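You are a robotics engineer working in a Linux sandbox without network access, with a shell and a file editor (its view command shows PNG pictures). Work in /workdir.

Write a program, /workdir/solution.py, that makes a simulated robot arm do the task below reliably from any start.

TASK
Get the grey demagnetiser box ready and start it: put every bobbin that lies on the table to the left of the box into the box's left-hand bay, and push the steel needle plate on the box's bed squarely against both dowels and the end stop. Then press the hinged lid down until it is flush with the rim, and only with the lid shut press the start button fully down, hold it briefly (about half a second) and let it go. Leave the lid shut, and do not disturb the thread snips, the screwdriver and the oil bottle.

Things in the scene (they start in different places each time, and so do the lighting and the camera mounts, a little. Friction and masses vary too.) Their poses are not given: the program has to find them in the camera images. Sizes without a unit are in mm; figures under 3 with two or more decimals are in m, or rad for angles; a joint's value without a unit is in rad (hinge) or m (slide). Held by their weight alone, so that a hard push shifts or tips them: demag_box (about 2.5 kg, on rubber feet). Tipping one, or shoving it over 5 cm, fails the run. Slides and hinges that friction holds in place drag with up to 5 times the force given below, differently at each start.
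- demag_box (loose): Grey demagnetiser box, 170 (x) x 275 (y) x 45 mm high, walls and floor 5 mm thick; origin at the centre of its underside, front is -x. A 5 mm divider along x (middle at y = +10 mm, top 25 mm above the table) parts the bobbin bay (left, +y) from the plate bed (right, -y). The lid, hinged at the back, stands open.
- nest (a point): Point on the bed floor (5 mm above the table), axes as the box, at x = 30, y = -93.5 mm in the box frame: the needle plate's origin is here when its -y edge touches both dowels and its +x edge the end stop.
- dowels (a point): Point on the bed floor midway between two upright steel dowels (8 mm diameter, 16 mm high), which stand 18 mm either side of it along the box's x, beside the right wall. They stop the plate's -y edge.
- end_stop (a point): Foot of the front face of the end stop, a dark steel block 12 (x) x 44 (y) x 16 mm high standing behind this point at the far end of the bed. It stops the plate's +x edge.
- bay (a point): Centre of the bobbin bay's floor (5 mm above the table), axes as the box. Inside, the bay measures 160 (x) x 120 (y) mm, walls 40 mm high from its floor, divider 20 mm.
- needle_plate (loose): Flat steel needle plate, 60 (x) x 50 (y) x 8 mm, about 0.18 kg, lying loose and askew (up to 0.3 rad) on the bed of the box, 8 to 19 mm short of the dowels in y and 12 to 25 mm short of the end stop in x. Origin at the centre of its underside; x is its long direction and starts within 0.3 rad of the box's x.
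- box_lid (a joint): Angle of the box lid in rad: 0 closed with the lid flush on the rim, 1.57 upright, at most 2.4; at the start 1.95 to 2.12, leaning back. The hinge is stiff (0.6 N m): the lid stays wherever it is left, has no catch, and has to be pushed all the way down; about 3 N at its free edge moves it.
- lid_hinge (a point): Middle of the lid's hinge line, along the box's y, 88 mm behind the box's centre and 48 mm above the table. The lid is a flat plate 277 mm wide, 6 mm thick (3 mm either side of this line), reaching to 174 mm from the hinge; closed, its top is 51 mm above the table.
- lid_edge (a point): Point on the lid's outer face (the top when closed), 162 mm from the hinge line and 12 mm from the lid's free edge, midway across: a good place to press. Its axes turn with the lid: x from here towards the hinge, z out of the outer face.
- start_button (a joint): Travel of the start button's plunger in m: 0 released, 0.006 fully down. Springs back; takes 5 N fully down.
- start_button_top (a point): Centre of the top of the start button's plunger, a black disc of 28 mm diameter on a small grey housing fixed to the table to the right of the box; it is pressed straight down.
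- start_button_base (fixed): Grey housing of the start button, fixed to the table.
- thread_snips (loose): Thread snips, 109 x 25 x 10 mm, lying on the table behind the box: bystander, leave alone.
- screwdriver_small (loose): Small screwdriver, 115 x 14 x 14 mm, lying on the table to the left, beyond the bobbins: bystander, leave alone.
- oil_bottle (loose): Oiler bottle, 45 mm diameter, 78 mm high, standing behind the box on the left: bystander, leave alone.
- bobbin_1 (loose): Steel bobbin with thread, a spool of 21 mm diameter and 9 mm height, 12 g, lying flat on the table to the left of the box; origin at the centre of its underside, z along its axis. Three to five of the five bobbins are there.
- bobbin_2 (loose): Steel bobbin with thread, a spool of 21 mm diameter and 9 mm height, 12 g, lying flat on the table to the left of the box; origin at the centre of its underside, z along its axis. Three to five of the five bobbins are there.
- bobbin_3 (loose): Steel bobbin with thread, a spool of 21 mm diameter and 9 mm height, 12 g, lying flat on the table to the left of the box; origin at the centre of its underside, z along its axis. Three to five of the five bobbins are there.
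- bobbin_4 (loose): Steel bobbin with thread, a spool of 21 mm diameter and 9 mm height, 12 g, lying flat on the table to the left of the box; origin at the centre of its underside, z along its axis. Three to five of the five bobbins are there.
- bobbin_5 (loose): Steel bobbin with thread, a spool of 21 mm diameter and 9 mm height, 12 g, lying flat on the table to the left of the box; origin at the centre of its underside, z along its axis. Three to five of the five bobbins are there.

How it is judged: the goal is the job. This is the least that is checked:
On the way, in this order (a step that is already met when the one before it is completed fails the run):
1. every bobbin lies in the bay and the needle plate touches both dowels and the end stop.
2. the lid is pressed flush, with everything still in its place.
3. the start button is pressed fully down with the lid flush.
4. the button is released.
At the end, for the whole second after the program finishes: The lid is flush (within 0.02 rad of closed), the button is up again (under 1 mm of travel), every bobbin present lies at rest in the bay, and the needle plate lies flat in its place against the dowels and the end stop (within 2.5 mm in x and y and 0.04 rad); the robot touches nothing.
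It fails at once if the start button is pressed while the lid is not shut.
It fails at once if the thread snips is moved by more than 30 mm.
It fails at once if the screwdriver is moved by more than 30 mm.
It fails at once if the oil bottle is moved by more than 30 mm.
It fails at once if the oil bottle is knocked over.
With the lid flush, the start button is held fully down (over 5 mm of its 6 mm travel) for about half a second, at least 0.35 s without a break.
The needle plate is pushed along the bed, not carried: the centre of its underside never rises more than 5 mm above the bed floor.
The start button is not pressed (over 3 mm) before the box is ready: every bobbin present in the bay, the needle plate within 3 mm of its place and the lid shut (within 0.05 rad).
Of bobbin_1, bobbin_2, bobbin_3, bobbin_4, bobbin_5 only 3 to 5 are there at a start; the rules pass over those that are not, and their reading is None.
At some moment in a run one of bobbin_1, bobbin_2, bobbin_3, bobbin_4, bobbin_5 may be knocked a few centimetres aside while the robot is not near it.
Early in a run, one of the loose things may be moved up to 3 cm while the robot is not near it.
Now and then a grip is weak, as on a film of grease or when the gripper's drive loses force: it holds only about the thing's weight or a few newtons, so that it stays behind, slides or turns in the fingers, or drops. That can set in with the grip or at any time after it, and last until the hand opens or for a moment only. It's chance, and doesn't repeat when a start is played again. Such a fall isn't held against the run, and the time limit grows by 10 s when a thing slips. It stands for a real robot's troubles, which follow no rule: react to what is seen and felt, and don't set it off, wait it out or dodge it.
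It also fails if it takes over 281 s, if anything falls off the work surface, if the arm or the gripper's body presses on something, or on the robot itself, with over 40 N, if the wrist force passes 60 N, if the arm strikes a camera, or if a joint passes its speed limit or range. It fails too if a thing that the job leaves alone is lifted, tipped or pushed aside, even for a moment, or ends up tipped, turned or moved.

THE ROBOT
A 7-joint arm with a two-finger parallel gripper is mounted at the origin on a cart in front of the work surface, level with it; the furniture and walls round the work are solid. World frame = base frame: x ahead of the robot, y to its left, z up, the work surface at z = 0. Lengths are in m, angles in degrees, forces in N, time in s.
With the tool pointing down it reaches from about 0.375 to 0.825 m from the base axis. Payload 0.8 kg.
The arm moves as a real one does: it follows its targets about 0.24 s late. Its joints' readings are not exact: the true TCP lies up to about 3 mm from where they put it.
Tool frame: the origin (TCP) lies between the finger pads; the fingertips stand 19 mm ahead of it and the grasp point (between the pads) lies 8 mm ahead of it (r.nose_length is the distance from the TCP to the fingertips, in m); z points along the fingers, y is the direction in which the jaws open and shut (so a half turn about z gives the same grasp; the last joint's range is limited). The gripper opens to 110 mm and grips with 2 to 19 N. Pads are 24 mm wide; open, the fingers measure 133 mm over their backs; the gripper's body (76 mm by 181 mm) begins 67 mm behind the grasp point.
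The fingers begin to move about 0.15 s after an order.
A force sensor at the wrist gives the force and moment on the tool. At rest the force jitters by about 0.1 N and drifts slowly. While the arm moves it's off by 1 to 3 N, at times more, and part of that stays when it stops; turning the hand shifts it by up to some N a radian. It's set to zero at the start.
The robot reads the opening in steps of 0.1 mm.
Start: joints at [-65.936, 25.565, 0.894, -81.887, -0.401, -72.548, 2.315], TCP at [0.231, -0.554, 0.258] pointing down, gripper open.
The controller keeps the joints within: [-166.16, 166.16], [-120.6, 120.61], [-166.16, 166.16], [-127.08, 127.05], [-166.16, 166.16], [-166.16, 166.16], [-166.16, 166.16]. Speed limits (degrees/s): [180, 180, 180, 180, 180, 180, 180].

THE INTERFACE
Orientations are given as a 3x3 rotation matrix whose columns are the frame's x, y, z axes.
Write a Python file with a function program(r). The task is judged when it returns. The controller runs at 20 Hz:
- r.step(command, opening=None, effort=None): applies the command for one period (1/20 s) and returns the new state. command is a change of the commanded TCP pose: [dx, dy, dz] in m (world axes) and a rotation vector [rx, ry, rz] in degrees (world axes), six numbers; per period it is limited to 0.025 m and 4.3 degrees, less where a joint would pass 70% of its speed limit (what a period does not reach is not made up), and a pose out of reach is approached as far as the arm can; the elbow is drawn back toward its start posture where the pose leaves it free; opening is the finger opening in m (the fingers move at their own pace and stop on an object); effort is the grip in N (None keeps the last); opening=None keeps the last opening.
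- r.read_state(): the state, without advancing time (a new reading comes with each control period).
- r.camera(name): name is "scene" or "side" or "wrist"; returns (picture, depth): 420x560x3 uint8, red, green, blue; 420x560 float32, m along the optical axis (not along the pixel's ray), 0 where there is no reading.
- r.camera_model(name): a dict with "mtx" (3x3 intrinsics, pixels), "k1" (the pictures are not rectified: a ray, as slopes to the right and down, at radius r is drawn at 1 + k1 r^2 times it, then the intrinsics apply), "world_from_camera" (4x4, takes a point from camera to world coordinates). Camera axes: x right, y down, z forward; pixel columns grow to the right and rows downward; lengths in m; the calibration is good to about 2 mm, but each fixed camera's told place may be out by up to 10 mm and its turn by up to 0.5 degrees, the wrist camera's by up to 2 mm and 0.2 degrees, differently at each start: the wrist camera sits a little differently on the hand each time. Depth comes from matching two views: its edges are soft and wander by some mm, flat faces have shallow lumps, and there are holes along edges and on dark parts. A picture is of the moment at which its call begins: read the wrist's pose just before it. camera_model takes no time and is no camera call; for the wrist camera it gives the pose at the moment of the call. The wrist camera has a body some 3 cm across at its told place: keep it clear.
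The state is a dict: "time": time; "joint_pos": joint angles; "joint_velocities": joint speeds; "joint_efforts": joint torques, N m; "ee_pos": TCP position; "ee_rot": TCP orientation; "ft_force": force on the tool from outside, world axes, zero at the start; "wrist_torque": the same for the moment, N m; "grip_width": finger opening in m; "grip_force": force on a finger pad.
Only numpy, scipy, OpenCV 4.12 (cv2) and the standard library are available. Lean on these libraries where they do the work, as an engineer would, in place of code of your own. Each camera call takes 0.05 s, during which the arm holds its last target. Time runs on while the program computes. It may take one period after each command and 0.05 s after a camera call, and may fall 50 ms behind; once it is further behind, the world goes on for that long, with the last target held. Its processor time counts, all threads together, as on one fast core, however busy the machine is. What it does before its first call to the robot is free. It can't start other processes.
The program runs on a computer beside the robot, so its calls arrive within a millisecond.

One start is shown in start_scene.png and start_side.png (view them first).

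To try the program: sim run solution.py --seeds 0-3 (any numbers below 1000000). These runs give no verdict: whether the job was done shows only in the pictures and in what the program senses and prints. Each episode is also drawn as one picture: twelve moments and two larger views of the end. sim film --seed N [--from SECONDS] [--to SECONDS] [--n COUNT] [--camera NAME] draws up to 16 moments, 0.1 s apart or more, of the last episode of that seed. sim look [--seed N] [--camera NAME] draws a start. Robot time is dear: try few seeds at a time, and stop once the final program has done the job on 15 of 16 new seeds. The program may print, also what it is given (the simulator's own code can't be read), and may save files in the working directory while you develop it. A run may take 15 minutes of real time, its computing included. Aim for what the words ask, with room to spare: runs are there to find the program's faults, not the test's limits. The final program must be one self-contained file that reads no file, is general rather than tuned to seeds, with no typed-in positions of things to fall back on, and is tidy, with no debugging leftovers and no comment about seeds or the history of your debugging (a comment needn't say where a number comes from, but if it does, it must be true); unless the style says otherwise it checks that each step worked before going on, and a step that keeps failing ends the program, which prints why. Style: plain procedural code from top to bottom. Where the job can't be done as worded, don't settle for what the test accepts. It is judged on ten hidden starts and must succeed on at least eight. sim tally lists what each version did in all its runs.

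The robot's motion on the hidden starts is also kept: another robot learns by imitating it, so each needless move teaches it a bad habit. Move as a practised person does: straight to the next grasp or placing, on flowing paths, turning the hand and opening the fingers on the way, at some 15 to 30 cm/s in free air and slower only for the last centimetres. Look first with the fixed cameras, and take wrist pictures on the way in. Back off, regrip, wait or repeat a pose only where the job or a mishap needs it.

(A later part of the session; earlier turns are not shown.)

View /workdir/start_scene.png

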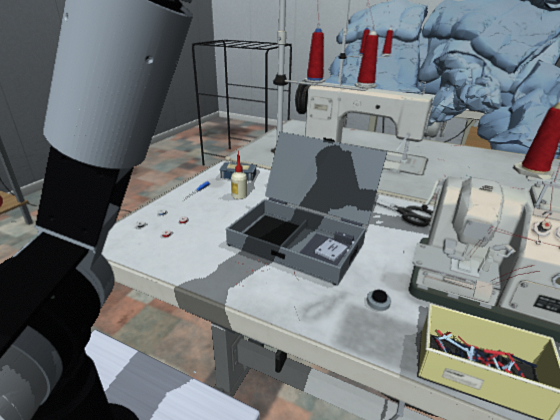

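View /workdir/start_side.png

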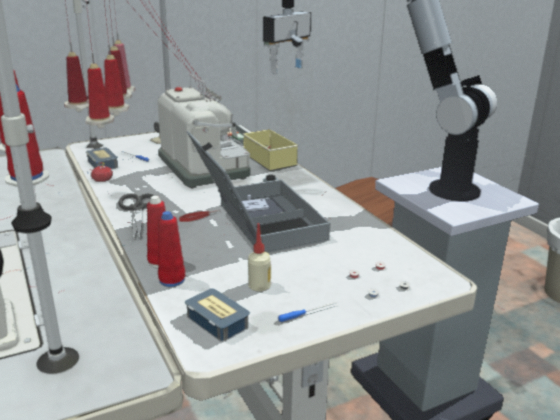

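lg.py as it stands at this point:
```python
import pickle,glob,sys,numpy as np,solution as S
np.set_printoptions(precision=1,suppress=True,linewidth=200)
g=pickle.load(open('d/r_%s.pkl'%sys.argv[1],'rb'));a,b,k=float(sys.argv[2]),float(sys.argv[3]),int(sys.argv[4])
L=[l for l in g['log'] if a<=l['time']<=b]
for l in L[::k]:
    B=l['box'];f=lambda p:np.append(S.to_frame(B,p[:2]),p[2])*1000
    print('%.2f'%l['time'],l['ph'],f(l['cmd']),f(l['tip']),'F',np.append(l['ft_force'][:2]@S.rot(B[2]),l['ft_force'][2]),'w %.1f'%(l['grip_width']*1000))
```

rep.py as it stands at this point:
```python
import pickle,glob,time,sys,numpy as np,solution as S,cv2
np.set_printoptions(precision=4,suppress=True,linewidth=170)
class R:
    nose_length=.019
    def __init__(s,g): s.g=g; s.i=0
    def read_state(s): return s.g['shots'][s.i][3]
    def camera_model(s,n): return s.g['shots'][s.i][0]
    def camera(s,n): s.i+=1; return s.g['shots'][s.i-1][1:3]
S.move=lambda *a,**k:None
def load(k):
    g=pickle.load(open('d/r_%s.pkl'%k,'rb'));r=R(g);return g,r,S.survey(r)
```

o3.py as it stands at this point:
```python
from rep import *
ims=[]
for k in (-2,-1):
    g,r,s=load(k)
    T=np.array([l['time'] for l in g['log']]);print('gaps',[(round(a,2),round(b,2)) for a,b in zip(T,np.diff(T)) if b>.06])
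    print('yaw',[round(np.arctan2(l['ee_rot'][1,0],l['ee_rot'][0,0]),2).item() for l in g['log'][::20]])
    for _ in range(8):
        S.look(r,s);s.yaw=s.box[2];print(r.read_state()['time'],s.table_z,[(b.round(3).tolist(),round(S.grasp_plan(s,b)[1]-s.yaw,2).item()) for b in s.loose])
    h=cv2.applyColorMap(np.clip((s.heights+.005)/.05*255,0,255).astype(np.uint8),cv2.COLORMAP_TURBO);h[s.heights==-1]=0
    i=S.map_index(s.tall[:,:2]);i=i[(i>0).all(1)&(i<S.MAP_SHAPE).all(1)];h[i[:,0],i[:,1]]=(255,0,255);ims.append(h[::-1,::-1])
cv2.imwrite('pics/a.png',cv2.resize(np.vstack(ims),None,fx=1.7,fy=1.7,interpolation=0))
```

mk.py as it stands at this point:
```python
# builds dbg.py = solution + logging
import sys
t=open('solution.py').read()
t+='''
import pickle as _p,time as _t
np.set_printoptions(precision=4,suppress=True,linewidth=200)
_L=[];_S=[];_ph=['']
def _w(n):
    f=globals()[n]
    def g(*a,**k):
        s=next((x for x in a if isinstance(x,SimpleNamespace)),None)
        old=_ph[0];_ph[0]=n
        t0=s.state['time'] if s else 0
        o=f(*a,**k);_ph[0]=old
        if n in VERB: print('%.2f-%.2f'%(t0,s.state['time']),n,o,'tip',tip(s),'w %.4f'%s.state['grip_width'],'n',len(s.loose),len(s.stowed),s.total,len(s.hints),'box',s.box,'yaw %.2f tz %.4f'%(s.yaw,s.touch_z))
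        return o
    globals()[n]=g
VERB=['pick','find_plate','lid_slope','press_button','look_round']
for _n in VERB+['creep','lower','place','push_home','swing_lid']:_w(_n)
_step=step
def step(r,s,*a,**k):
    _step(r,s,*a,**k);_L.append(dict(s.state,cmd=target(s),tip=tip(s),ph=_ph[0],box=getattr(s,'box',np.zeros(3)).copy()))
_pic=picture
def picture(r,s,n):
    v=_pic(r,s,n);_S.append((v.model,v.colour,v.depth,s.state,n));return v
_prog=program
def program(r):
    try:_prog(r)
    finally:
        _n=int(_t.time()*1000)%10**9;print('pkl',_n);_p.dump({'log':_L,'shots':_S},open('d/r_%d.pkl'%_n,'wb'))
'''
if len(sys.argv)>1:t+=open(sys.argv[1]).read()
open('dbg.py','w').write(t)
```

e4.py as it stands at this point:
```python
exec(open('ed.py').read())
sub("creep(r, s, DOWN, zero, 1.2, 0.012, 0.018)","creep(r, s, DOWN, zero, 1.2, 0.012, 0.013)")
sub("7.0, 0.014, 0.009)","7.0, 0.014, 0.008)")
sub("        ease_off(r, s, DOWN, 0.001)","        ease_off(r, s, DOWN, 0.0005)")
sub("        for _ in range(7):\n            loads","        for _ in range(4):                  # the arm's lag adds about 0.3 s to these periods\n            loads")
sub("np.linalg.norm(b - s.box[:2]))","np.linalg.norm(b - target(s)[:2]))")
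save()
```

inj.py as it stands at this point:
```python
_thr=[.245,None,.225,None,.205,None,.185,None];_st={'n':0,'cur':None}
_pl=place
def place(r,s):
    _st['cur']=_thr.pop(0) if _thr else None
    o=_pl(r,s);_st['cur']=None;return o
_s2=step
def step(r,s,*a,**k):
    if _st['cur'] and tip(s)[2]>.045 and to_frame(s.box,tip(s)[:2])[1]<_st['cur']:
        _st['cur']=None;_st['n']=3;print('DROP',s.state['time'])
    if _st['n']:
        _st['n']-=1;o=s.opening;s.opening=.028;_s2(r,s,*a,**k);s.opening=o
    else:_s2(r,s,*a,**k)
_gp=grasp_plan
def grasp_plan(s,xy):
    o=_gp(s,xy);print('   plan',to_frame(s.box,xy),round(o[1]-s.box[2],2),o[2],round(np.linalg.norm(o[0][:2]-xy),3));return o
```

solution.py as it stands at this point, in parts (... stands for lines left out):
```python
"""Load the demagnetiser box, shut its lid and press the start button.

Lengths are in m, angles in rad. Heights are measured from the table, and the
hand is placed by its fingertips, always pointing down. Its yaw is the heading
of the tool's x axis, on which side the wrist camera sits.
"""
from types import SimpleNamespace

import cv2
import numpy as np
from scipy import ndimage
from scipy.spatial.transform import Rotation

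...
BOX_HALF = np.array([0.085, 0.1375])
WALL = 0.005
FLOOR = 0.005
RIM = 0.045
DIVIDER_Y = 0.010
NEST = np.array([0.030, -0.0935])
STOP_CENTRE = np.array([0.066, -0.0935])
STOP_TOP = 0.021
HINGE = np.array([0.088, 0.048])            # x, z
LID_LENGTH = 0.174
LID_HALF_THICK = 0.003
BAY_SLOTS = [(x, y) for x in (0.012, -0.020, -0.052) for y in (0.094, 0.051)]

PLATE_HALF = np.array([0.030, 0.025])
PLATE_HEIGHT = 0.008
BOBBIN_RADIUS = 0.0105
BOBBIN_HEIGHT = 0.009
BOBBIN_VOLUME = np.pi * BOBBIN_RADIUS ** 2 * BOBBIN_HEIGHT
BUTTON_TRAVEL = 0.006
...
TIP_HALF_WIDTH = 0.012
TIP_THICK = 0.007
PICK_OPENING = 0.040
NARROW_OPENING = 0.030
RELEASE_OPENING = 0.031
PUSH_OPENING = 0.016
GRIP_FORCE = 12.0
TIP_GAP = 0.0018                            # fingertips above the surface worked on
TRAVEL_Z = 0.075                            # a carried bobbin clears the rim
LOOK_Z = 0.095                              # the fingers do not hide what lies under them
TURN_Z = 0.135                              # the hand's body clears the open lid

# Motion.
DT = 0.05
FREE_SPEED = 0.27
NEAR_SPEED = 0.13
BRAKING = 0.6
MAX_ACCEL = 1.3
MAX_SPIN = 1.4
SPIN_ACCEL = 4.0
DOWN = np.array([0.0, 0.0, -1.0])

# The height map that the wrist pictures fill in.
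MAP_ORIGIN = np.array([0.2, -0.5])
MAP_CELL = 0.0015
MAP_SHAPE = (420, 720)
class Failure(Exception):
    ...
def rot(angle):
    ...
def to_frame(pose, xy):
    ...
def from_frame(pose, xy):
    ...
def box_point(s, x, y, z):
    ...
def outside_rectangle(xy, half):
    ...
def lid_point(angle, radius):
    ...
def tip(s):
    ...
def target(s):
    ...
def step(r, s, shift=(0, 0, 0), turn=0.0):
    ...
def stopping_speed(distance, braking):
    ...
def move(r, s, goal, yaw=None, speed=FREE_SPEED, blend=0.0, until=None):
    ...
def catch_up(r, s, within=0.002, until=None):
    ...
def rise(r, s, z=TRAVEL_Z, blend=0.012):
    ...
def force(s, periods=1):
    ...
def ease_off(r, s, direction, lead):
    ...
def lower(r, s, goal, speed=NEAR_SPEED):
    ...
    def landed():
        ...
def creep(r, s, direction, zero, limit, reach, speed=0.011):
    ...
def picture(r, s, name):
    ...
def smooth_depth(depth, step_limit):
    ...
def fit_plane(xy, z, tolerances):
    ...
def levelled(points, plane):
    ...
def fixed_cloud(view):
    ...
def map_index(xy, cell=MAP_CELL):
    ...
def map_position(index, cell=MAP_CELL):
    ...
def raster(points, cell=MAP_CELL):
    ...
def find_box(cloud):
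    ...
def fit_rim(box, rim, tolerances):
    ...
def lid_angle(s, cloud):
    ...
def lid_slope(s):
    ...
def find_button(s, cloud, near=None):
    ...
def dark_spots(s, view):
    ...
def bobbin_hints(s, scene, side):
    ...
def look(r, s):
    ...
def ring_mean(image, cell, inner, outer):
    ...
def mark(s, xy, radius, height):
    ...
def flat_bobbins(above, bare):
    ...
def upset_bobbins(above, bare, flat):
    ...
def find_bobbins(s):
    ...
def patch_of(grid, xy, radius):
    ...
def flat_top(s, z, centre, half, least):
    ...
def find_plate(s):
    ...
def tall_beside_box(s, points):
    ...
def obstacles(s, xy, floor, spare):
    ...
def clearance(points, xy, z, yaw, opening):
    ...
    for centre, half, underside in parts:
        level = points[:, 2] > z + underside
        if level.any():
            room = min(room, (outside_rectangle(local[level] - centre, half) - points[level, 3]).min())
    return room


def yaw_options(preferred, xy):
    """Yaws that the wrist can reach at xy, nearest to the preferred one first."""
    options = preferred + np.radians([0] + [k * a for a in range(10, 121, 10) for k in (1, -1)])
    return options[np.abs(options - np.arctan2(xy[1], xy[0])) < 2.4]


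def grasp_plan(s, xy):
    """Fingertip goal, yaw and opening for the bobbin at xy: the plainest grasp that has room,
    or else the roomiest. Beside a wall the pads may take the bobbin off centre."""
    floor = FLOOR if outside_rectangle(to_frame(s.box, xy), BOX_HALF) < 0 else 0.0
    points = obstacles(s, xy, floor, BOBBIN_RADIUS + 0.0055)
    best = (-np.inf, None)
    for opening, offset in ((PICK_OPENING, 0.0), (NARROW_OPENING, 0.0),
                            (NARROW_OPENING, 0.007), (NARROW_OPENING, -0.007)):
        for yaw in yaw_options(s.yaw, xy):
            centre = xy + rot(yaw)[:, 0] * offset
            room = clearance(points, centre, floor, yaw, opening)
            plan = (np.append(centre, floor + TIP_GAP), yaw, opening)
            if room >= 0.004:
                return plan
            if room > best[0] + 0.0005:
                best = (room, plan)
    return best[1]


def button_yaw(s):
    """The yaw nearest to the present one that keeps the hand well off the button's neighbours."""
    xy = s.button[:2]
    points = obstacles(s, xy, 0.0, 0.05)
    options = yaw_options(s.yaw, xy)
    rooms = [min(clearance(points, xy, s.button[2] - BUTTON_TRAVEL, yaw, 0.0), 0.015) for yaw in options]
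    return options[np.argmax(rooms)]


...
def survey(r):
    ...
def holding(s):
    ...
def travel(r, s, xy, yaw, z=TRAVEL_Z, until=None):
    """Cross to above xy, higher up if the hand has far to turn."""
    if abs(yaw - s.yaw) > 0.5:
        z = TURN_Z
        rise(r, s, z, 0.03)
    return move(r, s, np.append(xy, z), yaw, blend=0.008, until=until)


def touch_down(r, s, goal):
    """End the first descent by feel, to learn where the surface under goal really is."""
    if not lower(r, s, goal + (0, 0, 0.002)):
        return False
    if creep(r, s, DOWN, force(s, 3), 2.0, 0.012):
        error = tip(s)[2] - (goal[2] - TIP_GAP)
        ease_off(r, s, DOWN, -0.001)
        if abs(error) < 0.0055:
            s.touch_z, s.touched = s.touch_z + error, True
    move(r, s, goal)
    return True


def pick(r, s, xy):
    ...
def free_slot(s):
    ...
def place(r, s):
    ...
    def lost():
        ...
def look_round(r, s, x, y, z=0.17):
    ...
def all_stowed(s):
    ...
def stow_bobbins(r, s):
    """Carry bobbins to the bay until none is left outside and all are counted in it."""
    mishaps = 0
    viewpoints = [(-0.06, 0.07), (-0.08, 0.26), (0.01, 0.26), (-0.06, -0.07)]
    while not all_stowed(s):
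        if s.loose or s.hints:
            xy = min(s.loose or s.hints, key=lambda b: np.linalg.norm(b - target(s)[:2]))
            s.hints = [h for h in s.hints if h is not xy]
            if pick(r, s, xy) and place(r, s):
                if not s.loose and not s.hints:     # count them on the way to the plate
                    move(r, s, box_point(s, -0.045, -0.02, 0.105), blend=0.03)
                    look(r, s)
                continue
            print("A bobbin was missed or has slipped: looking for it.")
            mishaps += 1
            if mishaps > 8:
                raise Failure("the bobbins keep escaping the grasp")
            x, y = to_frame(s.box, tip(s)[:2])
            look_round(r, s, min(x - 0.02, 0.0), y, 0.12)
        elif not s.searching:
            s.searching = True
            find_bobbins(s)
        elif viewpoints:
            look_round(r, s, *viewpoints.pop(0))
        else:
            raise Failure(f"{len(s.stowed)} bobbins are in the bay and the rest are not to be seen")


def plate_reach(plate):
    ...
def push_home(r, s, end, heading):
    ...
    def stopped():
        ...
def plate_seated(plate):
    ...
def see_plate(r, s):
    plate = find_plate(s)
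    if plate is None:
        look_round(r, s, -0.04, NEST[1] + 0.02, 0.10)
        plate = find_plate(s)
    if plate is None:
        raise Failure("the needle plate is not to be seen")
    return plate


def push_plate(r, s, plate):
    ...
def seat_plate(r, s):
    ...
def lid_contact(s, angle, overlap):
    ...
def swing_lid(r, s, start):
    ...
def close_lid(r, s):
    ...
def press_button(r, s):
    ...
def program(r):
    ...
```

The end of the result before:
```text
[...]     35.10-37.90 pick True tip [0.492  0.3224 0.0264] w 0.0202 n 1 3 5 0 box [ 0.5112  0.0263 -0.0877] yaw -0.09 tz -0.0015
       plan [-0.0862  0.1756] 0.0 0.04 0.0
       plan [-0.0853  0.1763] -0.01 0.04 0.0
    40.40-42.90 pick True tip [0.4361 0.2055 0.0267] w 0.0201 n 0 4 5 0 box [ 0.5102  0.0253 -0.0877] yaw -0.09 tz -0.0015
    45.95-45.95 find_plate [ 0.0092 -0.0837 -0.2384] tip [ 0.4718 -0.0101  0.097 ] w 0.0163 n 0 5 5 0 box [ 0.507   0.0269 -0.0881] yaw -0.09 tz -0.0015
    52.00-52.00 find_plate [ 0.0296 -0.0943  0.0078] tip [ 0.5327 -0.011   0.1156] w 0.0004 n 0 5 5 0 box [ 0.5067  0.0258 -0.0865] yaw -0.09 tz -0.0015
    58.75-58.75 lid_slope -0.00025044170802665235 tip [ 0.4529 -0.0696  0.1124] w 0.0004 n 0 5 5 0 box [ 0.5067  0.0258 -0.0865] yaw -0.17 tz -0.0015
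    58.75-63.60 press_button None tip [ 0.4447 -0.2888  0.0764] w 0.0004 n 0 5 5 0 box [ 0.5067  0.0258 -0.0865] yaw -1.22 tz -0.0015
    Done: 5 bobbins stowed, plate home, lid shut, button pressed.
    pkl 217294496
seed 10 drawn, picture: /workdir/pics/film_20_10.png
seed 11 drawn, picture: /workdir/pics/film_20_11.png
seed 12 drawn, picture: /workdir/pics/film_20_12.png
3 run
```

```bash
cd /workdir; python3 lg.py 217195734 20.2 21.2 2; python3 lg.py 217195734 24.3 26 1; sim film --seed 10 --from 20.3 --to 25.4 --n 12 --camera scene; ls -t pics | head -2
```

```text
20.20 pick [ 12.3 152.7 102.9] [ 14.4 157.8 136.4] F [ 3.  -2.2  0.4] w 40.0
20.30 pick [ 12.4 151.1  79.9] [ 15.6 157.5 128.8] F [ 3.2 -1.5  0.3] w 40.0
20.40 pick [ 12.4 150.   63. ] [ 15.8 156.5 112. ] F [ 3.3 -1.7 -0. ] w 40.0
20.50 lower [ 12.5 149.5  50.2] [ 15.3 156.6  92.8] F [ 3.9 -2.   0.1] w 40.0
20.60 lower [ 12.5 149.4  37.2] [ 15.3 156.   75.8] F [ 3.  -1.9 -0.3] w 40.0
20.70 lower [ 12.5 149.2  24.2] [ 15.7 154.5  61.1] F [ 3.9 -2.  -0.2] w 40.0
20.80 lower [ 12.5 149.1  11.5] [ 15.3 152.8  46.2] F [ 3.9 -2.2 -0.7] w 40.0
20.90 lower [ 12.5 149.   30.8] [ 17.3 153.7  35.3] F [4.7 1.9 4.3] w 40.0
21.00 pick [ 12.5 149.   40.6] [ 15.3 154.2  26.4] F [4.9 2.4 2.9] w 40.0
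21.10 pick [ 12.5 149.   57.9] [ 13.3 154.1  27.8] F [ 8.6  4.9 -5.4] w 40.1
21.20 look_round [ 12.5 149.   74.1] [  8.2 154.   35.1] F [ 5.2  4.7 -7.7] w 40.1
24.30 pick [ 12.  150.8 135. ] [  9.  148.9 134.6] F [0.6 0.3 0.4] w 40.0
24.35 pick [ 12.  150.8 135. ] [  9.  148.8 134.7] F [0.2 0.3 0.4] w 40.0
24.40 pick [ 12.  150.8 135. ] [  9.  148.8 134.7] F [0.3 0.6 0. ] w 40.0
24.45 pick [ 12.  150.8 135. ] [  9.  148.8 134.7] F [0.3 1.  0.3] w 40.0
24.55 pick [ 10.5 151.5 131.8] [  7.5 149.5 134.7] F [ 0.4  0.7 -0.2] w 40.0
24.60 pick [ 10.6 151.6 125.3] [  7.5 149.6 134.7] F [0.4 1.1 0.4] w 40.0
24.65 pick [ 10.9 151.6 115.6] [  7.5 149.6 134.2] F [0.5 0.8 0.3] w 40.0
24.70 pick [ 11.2 151.6 102.6] [  8.6 149.8 133.2] F [0.1 0.8 0.6] w 40.0
24.75 pick [ 11.4 151.6  90.4] [ 10.8 149.9 131. ] F [1.2 0.6 0.8] w 40.0
24.80 pick [ 11.7 151.7  79.6] [ 12.7 150.2 126.1] F [1.2 1.  1.3] w 40.0
24.85 pick [ 11.9 151.7  70.4] [ 13.2 150.8 118. ] F [0.9 0.9 0.7] w 40.0
24.90 pick [ 12.1 151.7  62.7] [ 13.2 151.2 108.5] F [ 1.   1.1 -0.1] w 40.0
24.95 pick [ 12.2 151.7  56.5] [ 13.  151.3  98.7] F [0.2 0.9 0.3] w 40.0
25.00 lower [ 12.3 151.7  50. ] [ 13.  151.3  89.2] F [ 0.4  1.  -0.3] w 40.0
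25.05 lower [ 12.3 151.7  43.5] [ 13.  151.2  80.4] F [0.8 1.1 0.1] w 40.0
25.10 lower [ 12.3 151.7  37. ] [ 13.2 151.2  72.4] F [ 0.7  1.1 -0.4] w 40.0
25.15 lower [ 12.3 151.7  30.5] [ 13.3 151.2  64.9] F [ 0.5  0.9 -0.5] w 40.0
25.20 lower [ 12.4 151.7  24. ] [ 13.4 151.4  57.7] F [-0.4  0.9 -0.3] w 40.0
25.25 lower [ 12.4 151.7  17.5] [ 13.4 151.7  50.5] F [0.3 0.7 0.1] w 40.0
25.30 lower [ 12.4 151.8  11.4] [ 13.4 151.8  44. ] F [-8.   2.6 33.4] w 40.0
25.35 lower [ 12.4 151.8  35.4] [ 14.1 151.8  42.8] F [-22.1   3.3  58.8] w 39.8
picture: /workdir/pics/part_0_10.png
part_0_10.png
film_20_12.png
```

View /workdir/pics/part_0_10.png

```bash
cd /workdir; cat > o3.py <<'E'
from rep import *
g,r,s=load(217195734);ims=[]
while r.i<len(g['shots']):
    S.look(r,s);t=g['shots'][r.i-1][3]['time']
    if t>18:
        h=cv2.applyColorMap(np.clip((s.heights+.005)/.055*255,0,255).astype(np.uint8),cv2.COLORMAP_TURBO);h[s.heights==-1]=0
        ims.append(np.vstack([cv2.resize(h[200:270,360:450][::-1,::-1],(360,280),interpolation=0),cv2.resize(g['shots'][r.i-1][1][...,::-1],(360,270))]))
cv2.imwrite('pics/a.png',np.hstack(ims))
E
python3 o3.py
```

View /workdir/pics/a.png

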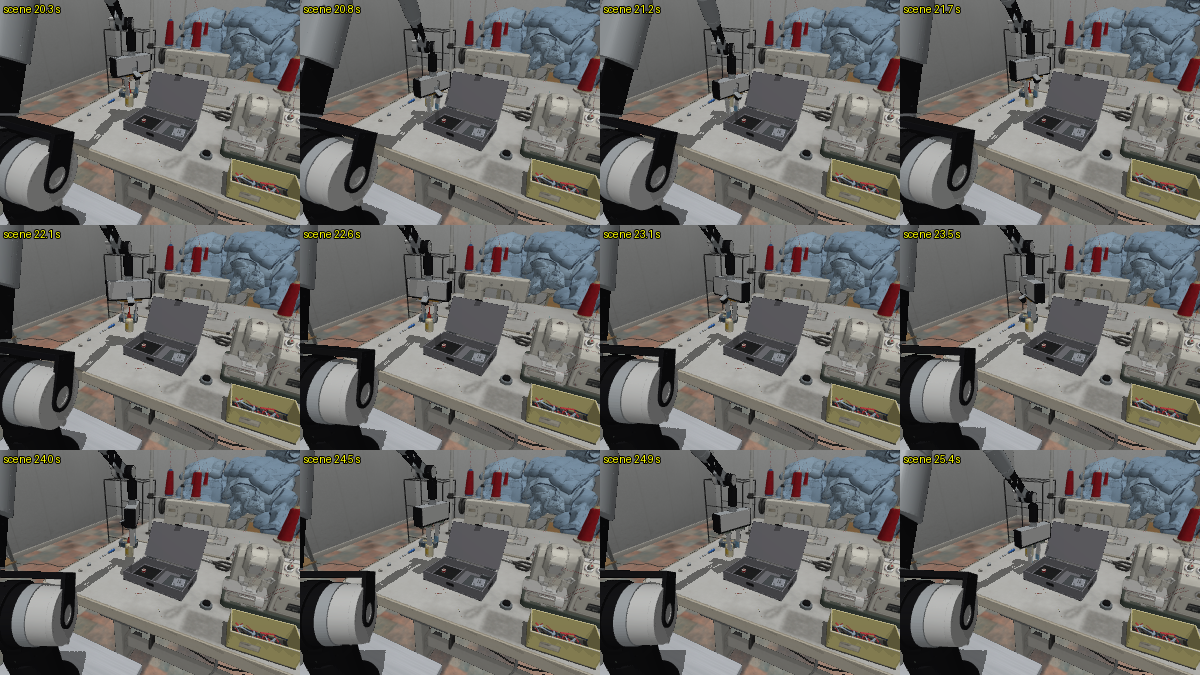

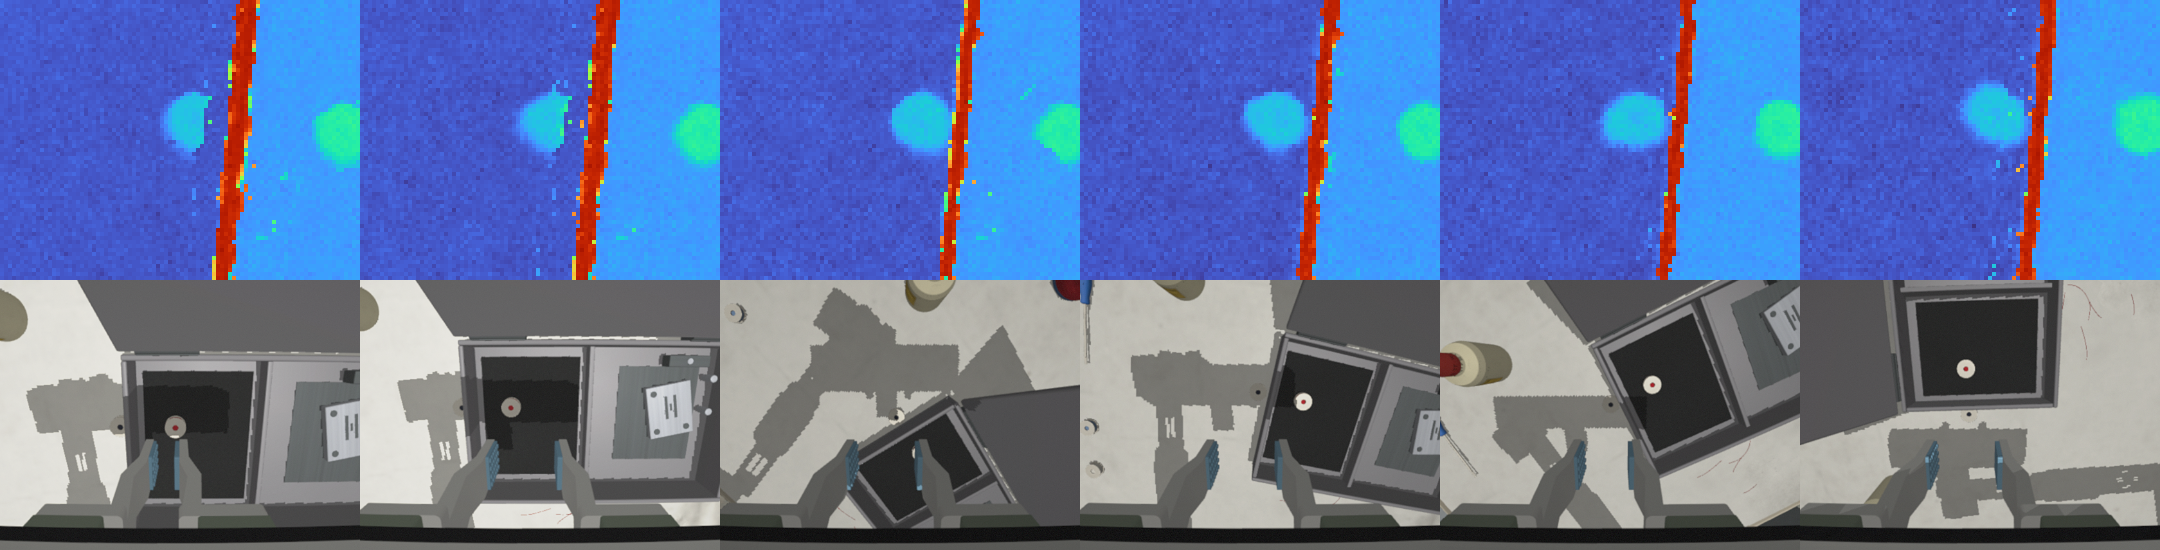

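```bash
cd /workdir; cat > e5.py <<'E'
exec(open('ed.py').read())
sub("for x in (0.012, -0.020, -0.052) for y in (0.094, 0.051)]","for x in (-0.050, -0.019, 0.012) for y in (0.094, 0.051)]")
sub("np.linalg.norm(b - target(s)[:2]))","np.linalg.norm(b - s.box[:2]))")
sub("NEAR_SPEED = 0.13\n","NEAR_SPEED = 0.13\nTIGHT_SPEED = 0.035\n")
func('obstacles','''
def wall_points(s):
    """Points (x, y, z, margin) along the top of the box's walls."""
    t = np.linspace(-1, 1, 70)
    one = np.ones_like(t)
    outline = np.vstack([np.column_stack(side) for side in ((t, one), (t, -one), (one, t), (-one, t))])
    xy = from_frame(s.box, outline * (BOX_HALF - WALL / 2))
    return np.column_stack([xy, np.tile((RIM, WALL / 2 + 0.001), (len(xy), 1))])


def obstacles(s, xy, floor, spare):
    """Points (x, y, z, margin) that the hand must keep off when working at xy.
    What the map shows within spare of xy is the work itself."""
    patch = cv2.medianBlur(patch_of(s.heights, xy, 0.13).copy(), 3)
    cells = np.argwhere(patch > floor + 0.005)
    mapped = np.column_stack([map_position(cells + np.maximum(map_index(xy - 0.13), 0)), patch[tuple(cells.T)]])
    distance = np.linalg.norm(mapped[:, :2] - xy, axis=1)
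    off_wall = np.abs(outside_rectangle(to_frame(s.box, mapped[:, :2]), BOX_HALF - WALL / 2)) > 0.009
    groups = [(mapped[(distance > spare) & (distance < 0.05) & off_wall], 0.0),
              (tall_beside_box(s, mapped[::3]), 0.004),
              (s.tall[np.linalg.norm(s.tall[:, :2] - xy, axis=1) < 0.16], 0.010)]
    if s.lid_open:
        across = np.linspace(-BOX_HALF[1], BOX_HALF[1], 28)
        for radius in np.linspace(0, LID_LENGTH, 24):
            x, z = lid_point(s.lid, radius)
            row = from_frame(s.box, np.column_stack([np.full(28, x), across]))
            groups.append((np.column_stack([row, np.full(28, z)]), 0.008))
    return np.vstack([wall_points(s)] + [np.column_stack([p, np.full(len(p), m)]) for p, m in groups])
''')
func('yaw_options','''
def yaw_options(s, xy):
    """Yaws that the wrist can reach at xy, nearest to the present one first."""
    options = s.box[2] + np.radians(np.arange(-120, 121, 10))
    options = options[np.abs(options - np.arctan2(xy[1], xy[0])) < 2.4]
    return options[np.argsort(np.abs(options - s.yaw - 0.05))]      # ties turn the camera to the left
''')
func('grasp_plan','''
def grasp_plan(s, xy):
    """The plainest grasp of the bobbin at xy that has room, or else the roomiest.
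    Beside a wall the hand opens less and the pads take the bobbin off centre."""
    floor = FLOOR if outside_rectangle(to_frame(s.box, xy), BOX_HALF) < 0 else 0.0
    points = obstacles(s, xy, floor, BOBBIN_RADIUS + 0.0055)
    styles = ((PICK_OPENING, 0.0), (NARROW_OPENING, 0.0), (NARROW_OPENING, 0.007), (NARROW_OPENING, -0.007))
    best = SimpleNamespace(room=-np.inf)
    for (opening, offset), yaw in product(styles, yaw_options(s, xy)):
        centre = xy + rot(yaw)[:, 0] * offset
        room = clearance(points, centre, floor, yaw, opening)
        if room > best.room + 0.0005 or room >= 0.004:
            best = SimpleNamespace(goal=np.append(centre, floor + TIP_GAP), yaw=yaw, opening=opening, room=room)
        if room >= 0.004:
            break
    best.tight = best.room < 0.004 or clearance(wall_points(s), best.goal[:2], floor, best.yaw, best.opening) < 0.01
    return best
''')
sub("from types import","from itertools import product\nfrom types import")
sub("options = yaw_options(s.yaw, xy)\n    rooms","options = yaw_options(s, xy)\n    rooms")
sub("def touch_down(r, s, goal):","def touch_down(r, s, goal, speed):")
sub("lower(r, s, goal + (0, 0, 0.002)):","lower(r, s, goal + (0, 0, 0.002), speed):")
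func('pick','''
def close_fingers(r, s):
    """Close until the fingers have come to rest."""
    start, s.opening = s.state["grip_width"], 0.0
    for _ in range(20):
        width = s.state["grip_width"]
        step(r, s)
        if s.state["grip_width"] < start - 0.004 and width - s.state["grip_width"] < 0.0005:
            break


def pick(r, s, xy):
    """Take the bobbin at or near xy; False if it is not there or the grasp misses."""
    grasp = grasp_plan(s, xy)
    for _ in range(3):
        s.opening = grasp.opening
        travel(r, s, grasp.goal[:2], grasp.yaw, LOOK_Z)
        look(r, s)
        if not s.loose:
            return False
        aimed, xy = xy, min(s.loose, key=lambda b: np.linalg.norm(b - xy))
        grasp = grasp_plan(s, xy)
        if np.linalg.norm(xy - aimed) < 0.02 and abs(grasp.yaw - s.yaw) < 0.4:
            break
    else:
        return False

    s.opening = grasp.opening
    over_rim = np.append(grasp.goal[:2], RIM + 0.008)
    move(r, s, over_rim, grasp.yaw, blend=0.0 if grasp.tight else 0.015)
    if grasp.tight:                         # the arm only keeps its line when it goes slowly
        catch_up(r, s)
    reached = (lower if s.touched else touch_down)(r, s, grasp.goal, TIGHT_SPEED if grasp.tight else NEAR_SPEED)
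    if reached:
        close_fingers(r, s)
        mark(s, xy, BOBBIN_RADIUS + 0.004, grasp.goal[2] - TIP_GAP)
    if grasp.tight:
        move(r, s, over_rim, speed=2 * TIGHT_SPEED, blend=0.005)
    rise(r, s)
    return reached and holding(s)
''')
func('look_round','''
def look_from(r, s, xy, yaw, z):
    s.opening = PICK_OPENING
    rise(r, s)
    travel(r, s, xy, yaw, z)
    catch_up(r, s, 0.015)
    look(r, s)
''')
sub('''            x, y = to_frame(s.box, tip(s)[:2])
            look_round(r, s, min(x - 0.02, 0.0), y, 0.12)
''','''            look_from(r, s, tip(s)[:2] - 0.02 * rot(s.yaw)[:, 0], s.yaw, 0.12)
''')
sub("look_round(r, s, *viewpoints.pop(0))","look_from(r, s, from_frame(s.box, viewpoints.pop(0)), s.box[2], 0.17)")
sub("look_round(r, s, -0.04, NEST[1] + 0.02, 0.10)","look_from(r, s, from_frame(s.box, NEST + (-0.05, 0.02)), s.box[2], 0.13)")
save()
E
python3 e5.py; sed -i 's/look_round/look_from/' mk.py; sed -i "s/o=_gp(s,xy);print.*/o=_gp(s,xy);print('   plan',to_frame(s.box,xy),round(o.yaw-s.box[2],2),o.opening,round(np.linalg.norm(o.goal[:2]-xy),3),round(o.room,4),o.tight);return o/; s/^_thr=[^;]*;/_thr=[.235,None,.215,None,.20,None,.19,None,.225];/" inj.py; python3 mk.py inj.py; sim run dbg.py --seeds 10,13,14
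```

```text
seed 10: ran (58.55 s)
  peaks (forces smoothed over 0.04 s; joint_speed as a share of its limit): {'wrist_N': 22.41, 'joint_speed': 0.42}
  printed:
       plan [-0.0008  0.2882] 0.0 0.04 0.0 0.0275 False
       plan [-0.0003  0.2871] 0.0 0.04 0.0 0.0263 False
    3.10-6.20 pick True tip [0.5612 0.2386 0.0288] w 0.0206 n 3 0 4 0 box [ 0.5347 -0.0465 -0.095 ] yaw -0.09 tz 0.0008
    DROP 6.75
    A bobbin was missed or has slipped: looking for it.
    7.25-7.90 look_from None tip [0.4839 0.0671 0.1057] w 0.0400 n 4 0 4 0 box [ 0.533  -0.0476 -0.094 ] yaw -0.09 tz 0.0008
       plan [-0.0257  0.1567] 1.57 0.04 0.0 0.0062 True
       plan [-0.0262  0.1541] 1.57 0.03 0.007 0.0106 False
    7.90-11.45 pick False tip [0.5202 0.1136 0.028 ] w 0.0026 n 3 0 4 0 box [ 0.5335 -0.0484 -0.0899] yaw 1.48 tz 0.0008
    A bobbin was missed or has slipped: looking for it.
    11.45-11.90 look_from None tip [0.5192 0.103  0.1001] w 0.0361 n 4 0 4 0 box [ 0.5333 -0.0484 -0.0939] yaw 1.48 tz 0.0008
       plan [-0.0324  0.1527] 1.57 0.03 0.007 0.0092 True
       plan [-0.0328  0.153 ] 1.57 0.03 0.007 0.0095 True
    11.90-15.85 pick True tip [0.5155 0.1136 0.0422] w 0.0201 n 3 0 4 0 box [ 0.5334 -0.0483 -0.094 ] yaw 1.48 tz 0.0008
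       plan [-0.0687  0.2837] 0.0 0.04 0.0 0.1122 False
       plan [-0.0669  0.2816] 0.0 0.04 0.0 0.1101 False
    19.35-22.20 pick True tip [0.4901 0.2385 0.0266] w 0.0201 n 2 1 4 0 box [ 0.5344 -0.0456 -0.0949] yaw -0.09 tz 0.0008
    DROP 22.8
    A bobbin was missed or has slipped: looking for it.
    23.35-23.85 look_from None tip [0.4797 0.0259 0.1046] w 0.0386 n 3 1 4 0 box [ 0.5325 -0.0478 -0.0927] yaw -0.09 tz 0.0008
       plan [-0.0446  0.1828] 0.0 0.04 0.0 0.0123 False
       plan [-0.0446  0.1809] 0.0 0.04 0.0 0.0104 False
    23.85-26.45 pick True tip [0.5005 0.1363 0.0265] w 0.0201 n 2 1 4 0 box [ 0.5334 -0.0468 -0.0913] yaw -0.09 tz 0.0008
       plan [-0.0802  0.3602] 0.0 0.04 0.0 0.1385 False
       plan [-0.0732  0.3574] 0.0 0.04 0.0 0.1315 False
    28.55-31.65 pick True tip [0.4856 0.3146 0.0266] w 0.0202 n 1 2 4 0 box [ 0.5338 -0.0446 -0.0797] yaw -0.08 tz 0.0008
    DROP 32.6
    A bobbin was missed or has slipped: looking for it.
    33.10-33.75 look_from None tip [0.4824 0.0253 0.108 ] w 0.0400 n 1 3 4 0 box [ 0.5325 -0.0479 -0.0916] yaw -0.10 tz 0.0008
       plan [-0.1404  0.3513] 0.0 0.04 0.0 0.1808 False
       plan [-0.1334  0.3485] 0.0 0.04 0.0 0.177 False
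    33.75-37.00 pick True tip [0.424  0.3109 0.0268] w 0.0202 n 0 3 4 0 box [ 0.5329 -0.0438 -0.0792] yaw -0.08 tz 0.0008
    40.70-40.70 find_plate [ 0.0115 -0.0833  0.1996] tip [ 0.4938 -0.0823  0.0967] w 0.0163 n 0 4 4 0 box [ 0.5301 -0.0465 -0.0949] yaw -0.09 tz 0.0008
    46.75-46.75 find_plate [ 0.0298 -0.0939 -0.0136] tip [ 0.5553 -0.0846  0.1162] w 0.0004 n 0 4 4 0 box [ 0.5304 -0.0465 -0.0957] yaw -0.09 tz 0.0008
    53.25-53.25 lid_slope -0.0003768908621226267 tip [ 0.475 -0.091  0.107] w 0.0004 n 0 4 4 0 box [ 0.5304 -0.0465 -0.0957] yaw -0.52 tz 0.0008
    53.25-57.25 press_button None tip [ 0.4477 -0.2619  0.0762] w 0.0004 n 0 4 4 0 box [ 0.5304 -0.0465 -0.0957] yaw -1.32 tz 0.0008
    Done: 4 bobbins stowed, plate home, lid shut, button pressed.
    pkl 217560295
seed 13: ran (53.05 s)
  peaks (forces smoothed over 0.04 s; joint_speed as a share of its limit): {'wrist_N': 22.68, 'joint_speed': 0.28}
  printed:
       plan [-0.0493  0.2322] 0.0 0.04 0.0 0.0617 False
       plan [-0.0513  0.2297] 0.0 0.04 0.0 0.0592 False
    3.25-6.45 pick True tip [0.4947 0.2472 0.0297] w 0.0203 n 2 0 3 0 box [ 0.5316  0.0153 -0.0629] yaw -0.06 tz -0.0010
    DROP 6.55
    A bobbin was missed or has slipped: looking for it.
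    7.05-7.70 look_from None tip [0.4771 0.157  0.1093] w 0.0400 n 3 0 3 0 box [ 0.5309  0.0149 -0.0604] yaw -0.06 tz -0.0010
       plan [-0.0445  0.2333] 0.0 0.04 0.0 0.0208 False
       plan [-0.0444  0.2321] 0.0 0.04 0.0 0.0616 False
    7.70-10.20 pick True tip [0.498  0.2478 0.0269] w 0.0202 n 2 0 3 0 box [ 0.5315  0.0157 -0.0616] yaw -0.06 tz -0.0010
       plan [-0.1222  0.2247] 0.0 0.04 0.0 0.0542 False
       plan [-0.1221  0.2228] 0.0 0.04 0.0 0.0523 False
    12.50-15.20 pick True tip [0.4194 0.2432 0.0269] w 0.0202 n 1 1 3 0 box [ 0.5314  0.0161 -0.0629] yaw -0.06 tz -0.0010
    DROP 15.5
    A bobbin was missed or has slipped: looking for it.
    16.00-16.70 look_from None tip [0.4551 0.1146 0.1139] w 0.0400 n 1 1 3 0 box [ 0.5302  0.0144 -0.0632] yaw -0.06 tz -0.0010
       plan [-0.0533  0.2937] 0.0 0.04 0.0 0.1136 False
       plan [-0.0533  0.2909] 0.0 0.04 0.0 0.1136 False
    16.70-19.60 pick True tip [0.4931 0.3074 0.0265] w 0.0202 n 0 1 3 0 box [ 0.5317  0.0162 -0.0641] yaw -0.06 tz -0.0010
       plan [-0.0875  0.1818] 0.0 0.04 0.0 0.0113 False
       plan [-0.087   0.1813] 0.0 0.04 0.0 0.0108 False
    22.55-25.65 pick True tip [0.4507 0.1988 0.0269] w 0.0091 n 0 2 3 0 box [ 0.5308  0.0149 -0.061 ] yaw -0.06 tz -0.0010
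    DROP 25.8
    A bobbin was missed or has slipped: looking for it.
    26.35-26.95 look_from None tip [0.4957 0.1242 0.1078] w 0.0398 n 1 2 3 0 box [ 0.5308  0.0143 -0.0601] yaw -0.06 tz -0.0010
       plan [-0.0684  0.1838] 0.0 0.04 0.0 0.0133 False
       plan [-0.0683  0.1835] 0.0 0.04 0.0 0.013 False
    26.95-29.40 pick True tip [0.4689 0.2004 0.0266] w 0.0201 n 0 2 3 0 box [ 0.5309  0.0147 -0.0607] yaw -0.06 tz -0.0010
    32.45-32.45 find_plate [ 0.0059 -0.0759 -0.305 ] tip [ 0.4948 -0.0187  0.0995] w 0.0163 n 4 3 7 0 box [ 0.5274  0.0155 -0.0571] yaw -0.06 tz -0.0010
    38.70-38.70 find_plate [ 0.0291 -0.0944  0.0144] tip [ 0.5543 -0.0202  0.1164] w 0.0004 n 1 5 7 0 box [ 0.5283  0.0157 -0.0621] yaw -0.06 tz -0.0010
       plan [0.0447 0.009 ] 0.0 0.04 0.0 0.0039 True
    38.70-39.35 pick False tip [0.5694 0.0195 0.1339] w 0.0398 n 0 3 7 0 box [ 0.5298  0.0145 -0.0594] yaw -0.06 tz -0.0010
    A bobbin was missed or has slipped: looking for it.
    39.35-39.80 look_from None tip [0.5611 0.0224 0.1064] w 0.0400 n 0 3 7 0 box [ 0.5301  0.0148 -0.0617] yaw -0.06 tz -0.0010
    39.80-40.60 look_from None tip [0.4873 0.0789 0.1633] w 0.0400 n 0 3 7 0 box [ 0.5302  0.0152 -0.0624] yaw -0.06 tz -0.0010
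    40.60-41.75 look_from None tip [0.466  0.2627 0.1706] w 0.0400 n 4 3 7 0 box [ 0.5322  0.0156 -0.0614] yaw -0.06 tz -0.0010
       plan [0.0033 0.0088] -0.17 0.04 0.0 0.004 False
    41.75-42.95 pick False tip [0.5244 0.068  0.1085] w 0.0400 n 0 3 7 0 box [ 0.5303  0.0151 -0.0644] yaw -0.24 tz -0.0010
    A bobbin was missed or has slipped: looking for it.
    42.95-43.60 look_from None tip [0.5144 0.0579 0.1148] w 0.0400 n 1 3 7 0 box [ 0.5299  0.0152 -0.0627] yaw -0.24 tz -0.0010
       plan [-0.0507  0.0098] 0.0 0.03 0.0 0.0042 False
    43.60-44.00 pick False tip [0.4983 0.0557 0.1106] w 0.0303 n 0 3 7 0 box [ 0.5301  0.0154 -0.0631] yaw -0.08 tz -0.0010
    A bobbin was missed or has slipped: looking for it.
    44.00-44.45 look_from None tip [0.4786 0.0413 0.1077] w 0.0398 n 0 3 7 0 box [ 0.5299  0.0154 -0.062 ] yaw -0.08 tz -0.0010
    44.45-45.70 look_from None tip [0.5494 0.2559 0.1685] w 0.0400 n 4 3 7 0 box [ 0.5317  0.0153 -0.0623] yaw -0.06 tz -0.0010
       plan [-0.0126  0.009 ] 0.0 0.04 0.0 0.0041 False
       plan [-0.0108  0.0091] 0.0 0.04 0.0 0.0034 True
    45.70-50.50 pick False tip [0.5178 0.0237 0.0425] w 0.0050 n 0 4 7 0 box [ 0.5304  0.0145 -0.0675] yaw -0.07 tz -0.0010
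    A bobbin was missed or has slipped: looking for it.
    50.50-50.95 look_from None tip [0.5135 0.0237 0.1105] w 0.0380 n 0 4 7 0 box [ 0.515   0.0116 -0.0502] yaw -0.07 tz -0.0010
    50.95-51.70 look_from None tip [ 0.4624 -0.04    0.1607] w 0.0400 n 0 5 7 0 box [ 0.5136  0.0116 -0.0466] yaw -0.05 tz -0.0010
    Stopped: 5 bobbins are in the bay and the rest are not to be seen
    pkl 217558334
seed 14: ran (54.15 s)
  peaks (forces smoothed over 0.04 s; joint_speed as a share of its limit): {'wrist_N': 23.77, 'joint_speed': 0.41}
  printed:
       plan [-0.0014  0.2795] 0.0 0.04 0.0 0.0598 False
       plan [-0.0015  0.2778] 0.0 0.04 0.0 0.0599 False
    3.05-6.30 pick True tip [0.4955 0.2419 0.0296] w 0.0203 n 2 0 3 0 box [ 0.5298 -0.0332  0.1174] yaw 0.12 tz 0.0003
    DROP 6.8
    A bobbin was missed or has slipped: looking for it.
    7.30-7.85 look_from None tip [0.4573 0.0659 0.1029] w 0.0395 n 3 0 3 0 box [ 0.5286 -0.0339  0.1171] yaw 0.12 tz 0.0003
       plan [-0.0176  0.163 ] 1.4 0.04 0.0 0.0059 True
       plan [-0.0183  0.1598] 1.57 0.04 0.0 0.0093 True
    7.85-13.20 pick True tip [0.4936 0.1233 0.0424] w 0.0202 n 2 0 3 0 box [ 0.5301 -0.033   0.1141] yaw 1.68 tz 0.0003
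       plan [-0.0022  0.349 ] 0.0 0.04 0.0 0.1125 False
       plan [-0.0021  0.3484] 0.0 0.04 0.0 0.1119 False
    16.75-19.85 pick True tip [0.4825 0.3102 0.0265] w 0.0201 n 1 1 3 0 box [ 0.531  -0.0323  0.122 ] yaw 0.12 tz 0.0003
    DROP 20.7
    A bobbin was missed or has slipped: looking for it.
    21.25-21.85 look_from None tip [0.4616 0.0276 0.1086] w 0.0398 n 2 1 3 0 box [ 0.5283 -0.0339  0.1171] yaw 0.12 tz 0.0003
       plan [-0.0201  0.1811] 0.0 0.04 0.0 0.0106 False
       plan [-0.0193  0.1788] 0.0 0.04 0.0 0.0083 True
    21.85-26.30 pick True tip [0.4882 0.1416 0.042 ] w 0.0201 n 1 1 3 0 box [ 0.5287 -0.0335  0.1165] yaw 0.12 tz 0.0003
       plan [-0.0606  0.3725] 0.0 0.04 0.0 0.136 False
       plan [-0.0597  0.3731] 0.0 0.04 0.0 0.1366 False
    28.55-31.90 pick True tip [0.4218 0.3262 0.0268] w 0.0202 n 0 2 3 0 box [ 0.5286 -0.0339  0.1183] yaw 0.12 tz 0.0003
    DROP 32.9
    A bobbin was missed or has slipped: looking for it.
    34.85-35.35 look_from None tip [0.4822 0.0558 0.1055] w 0.0400 n 0 3 3 0 box [ 0.5283 -0.0337  0.1153] yaw 0.12 tz 0.0003
    36.20-36.20 find_plate [ 0.0134 -0.0797  0.1227] tip [ 0.4913 -0.0699  0.101 ] w 0.0160 n 0 3 3 0 box [ 0.5257 -0.0332  0.1205] yaw 0.12 tz 0.0003
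    42.10-42.10 find_plate [ 0.0296 -0.0943 -0.0123] tip [ 0.5578 -0.0633  0.1165] w 0.0004 n 0 3 3 0 box [ 0.526  -0.0332  0.1183] yaw 0.12 tz 0.0003
    48.65-48.65 lid_slope -0.00033638865204106537 tip [ 0.4718 -0.0882  0.107 ] w 0.0004 n 0 3 3 0 box [ 0.526  -0.0332  0.1183] yaw -0.33 tz 0.0003
    48.65-52.85 press_button None tip [ 0.4339 -0.2659  0.0775] w 0.0004 n 0 3 3 0 box [ 0.526  -0.0332  0.1183] yaw -1.28 tz 0.0003
    Done: 3 bobbins stowed, plate home, lid shut, button pressed.
    pkl 217548095
seed 10 drawn, picture: /workdir/pics/film_23_10.png
seed 13 drawn, picture: /workdir/pics/film_23_13.png
seed 14 drawn, picture: /workdir/pics/film_23_14.png
3 run
```

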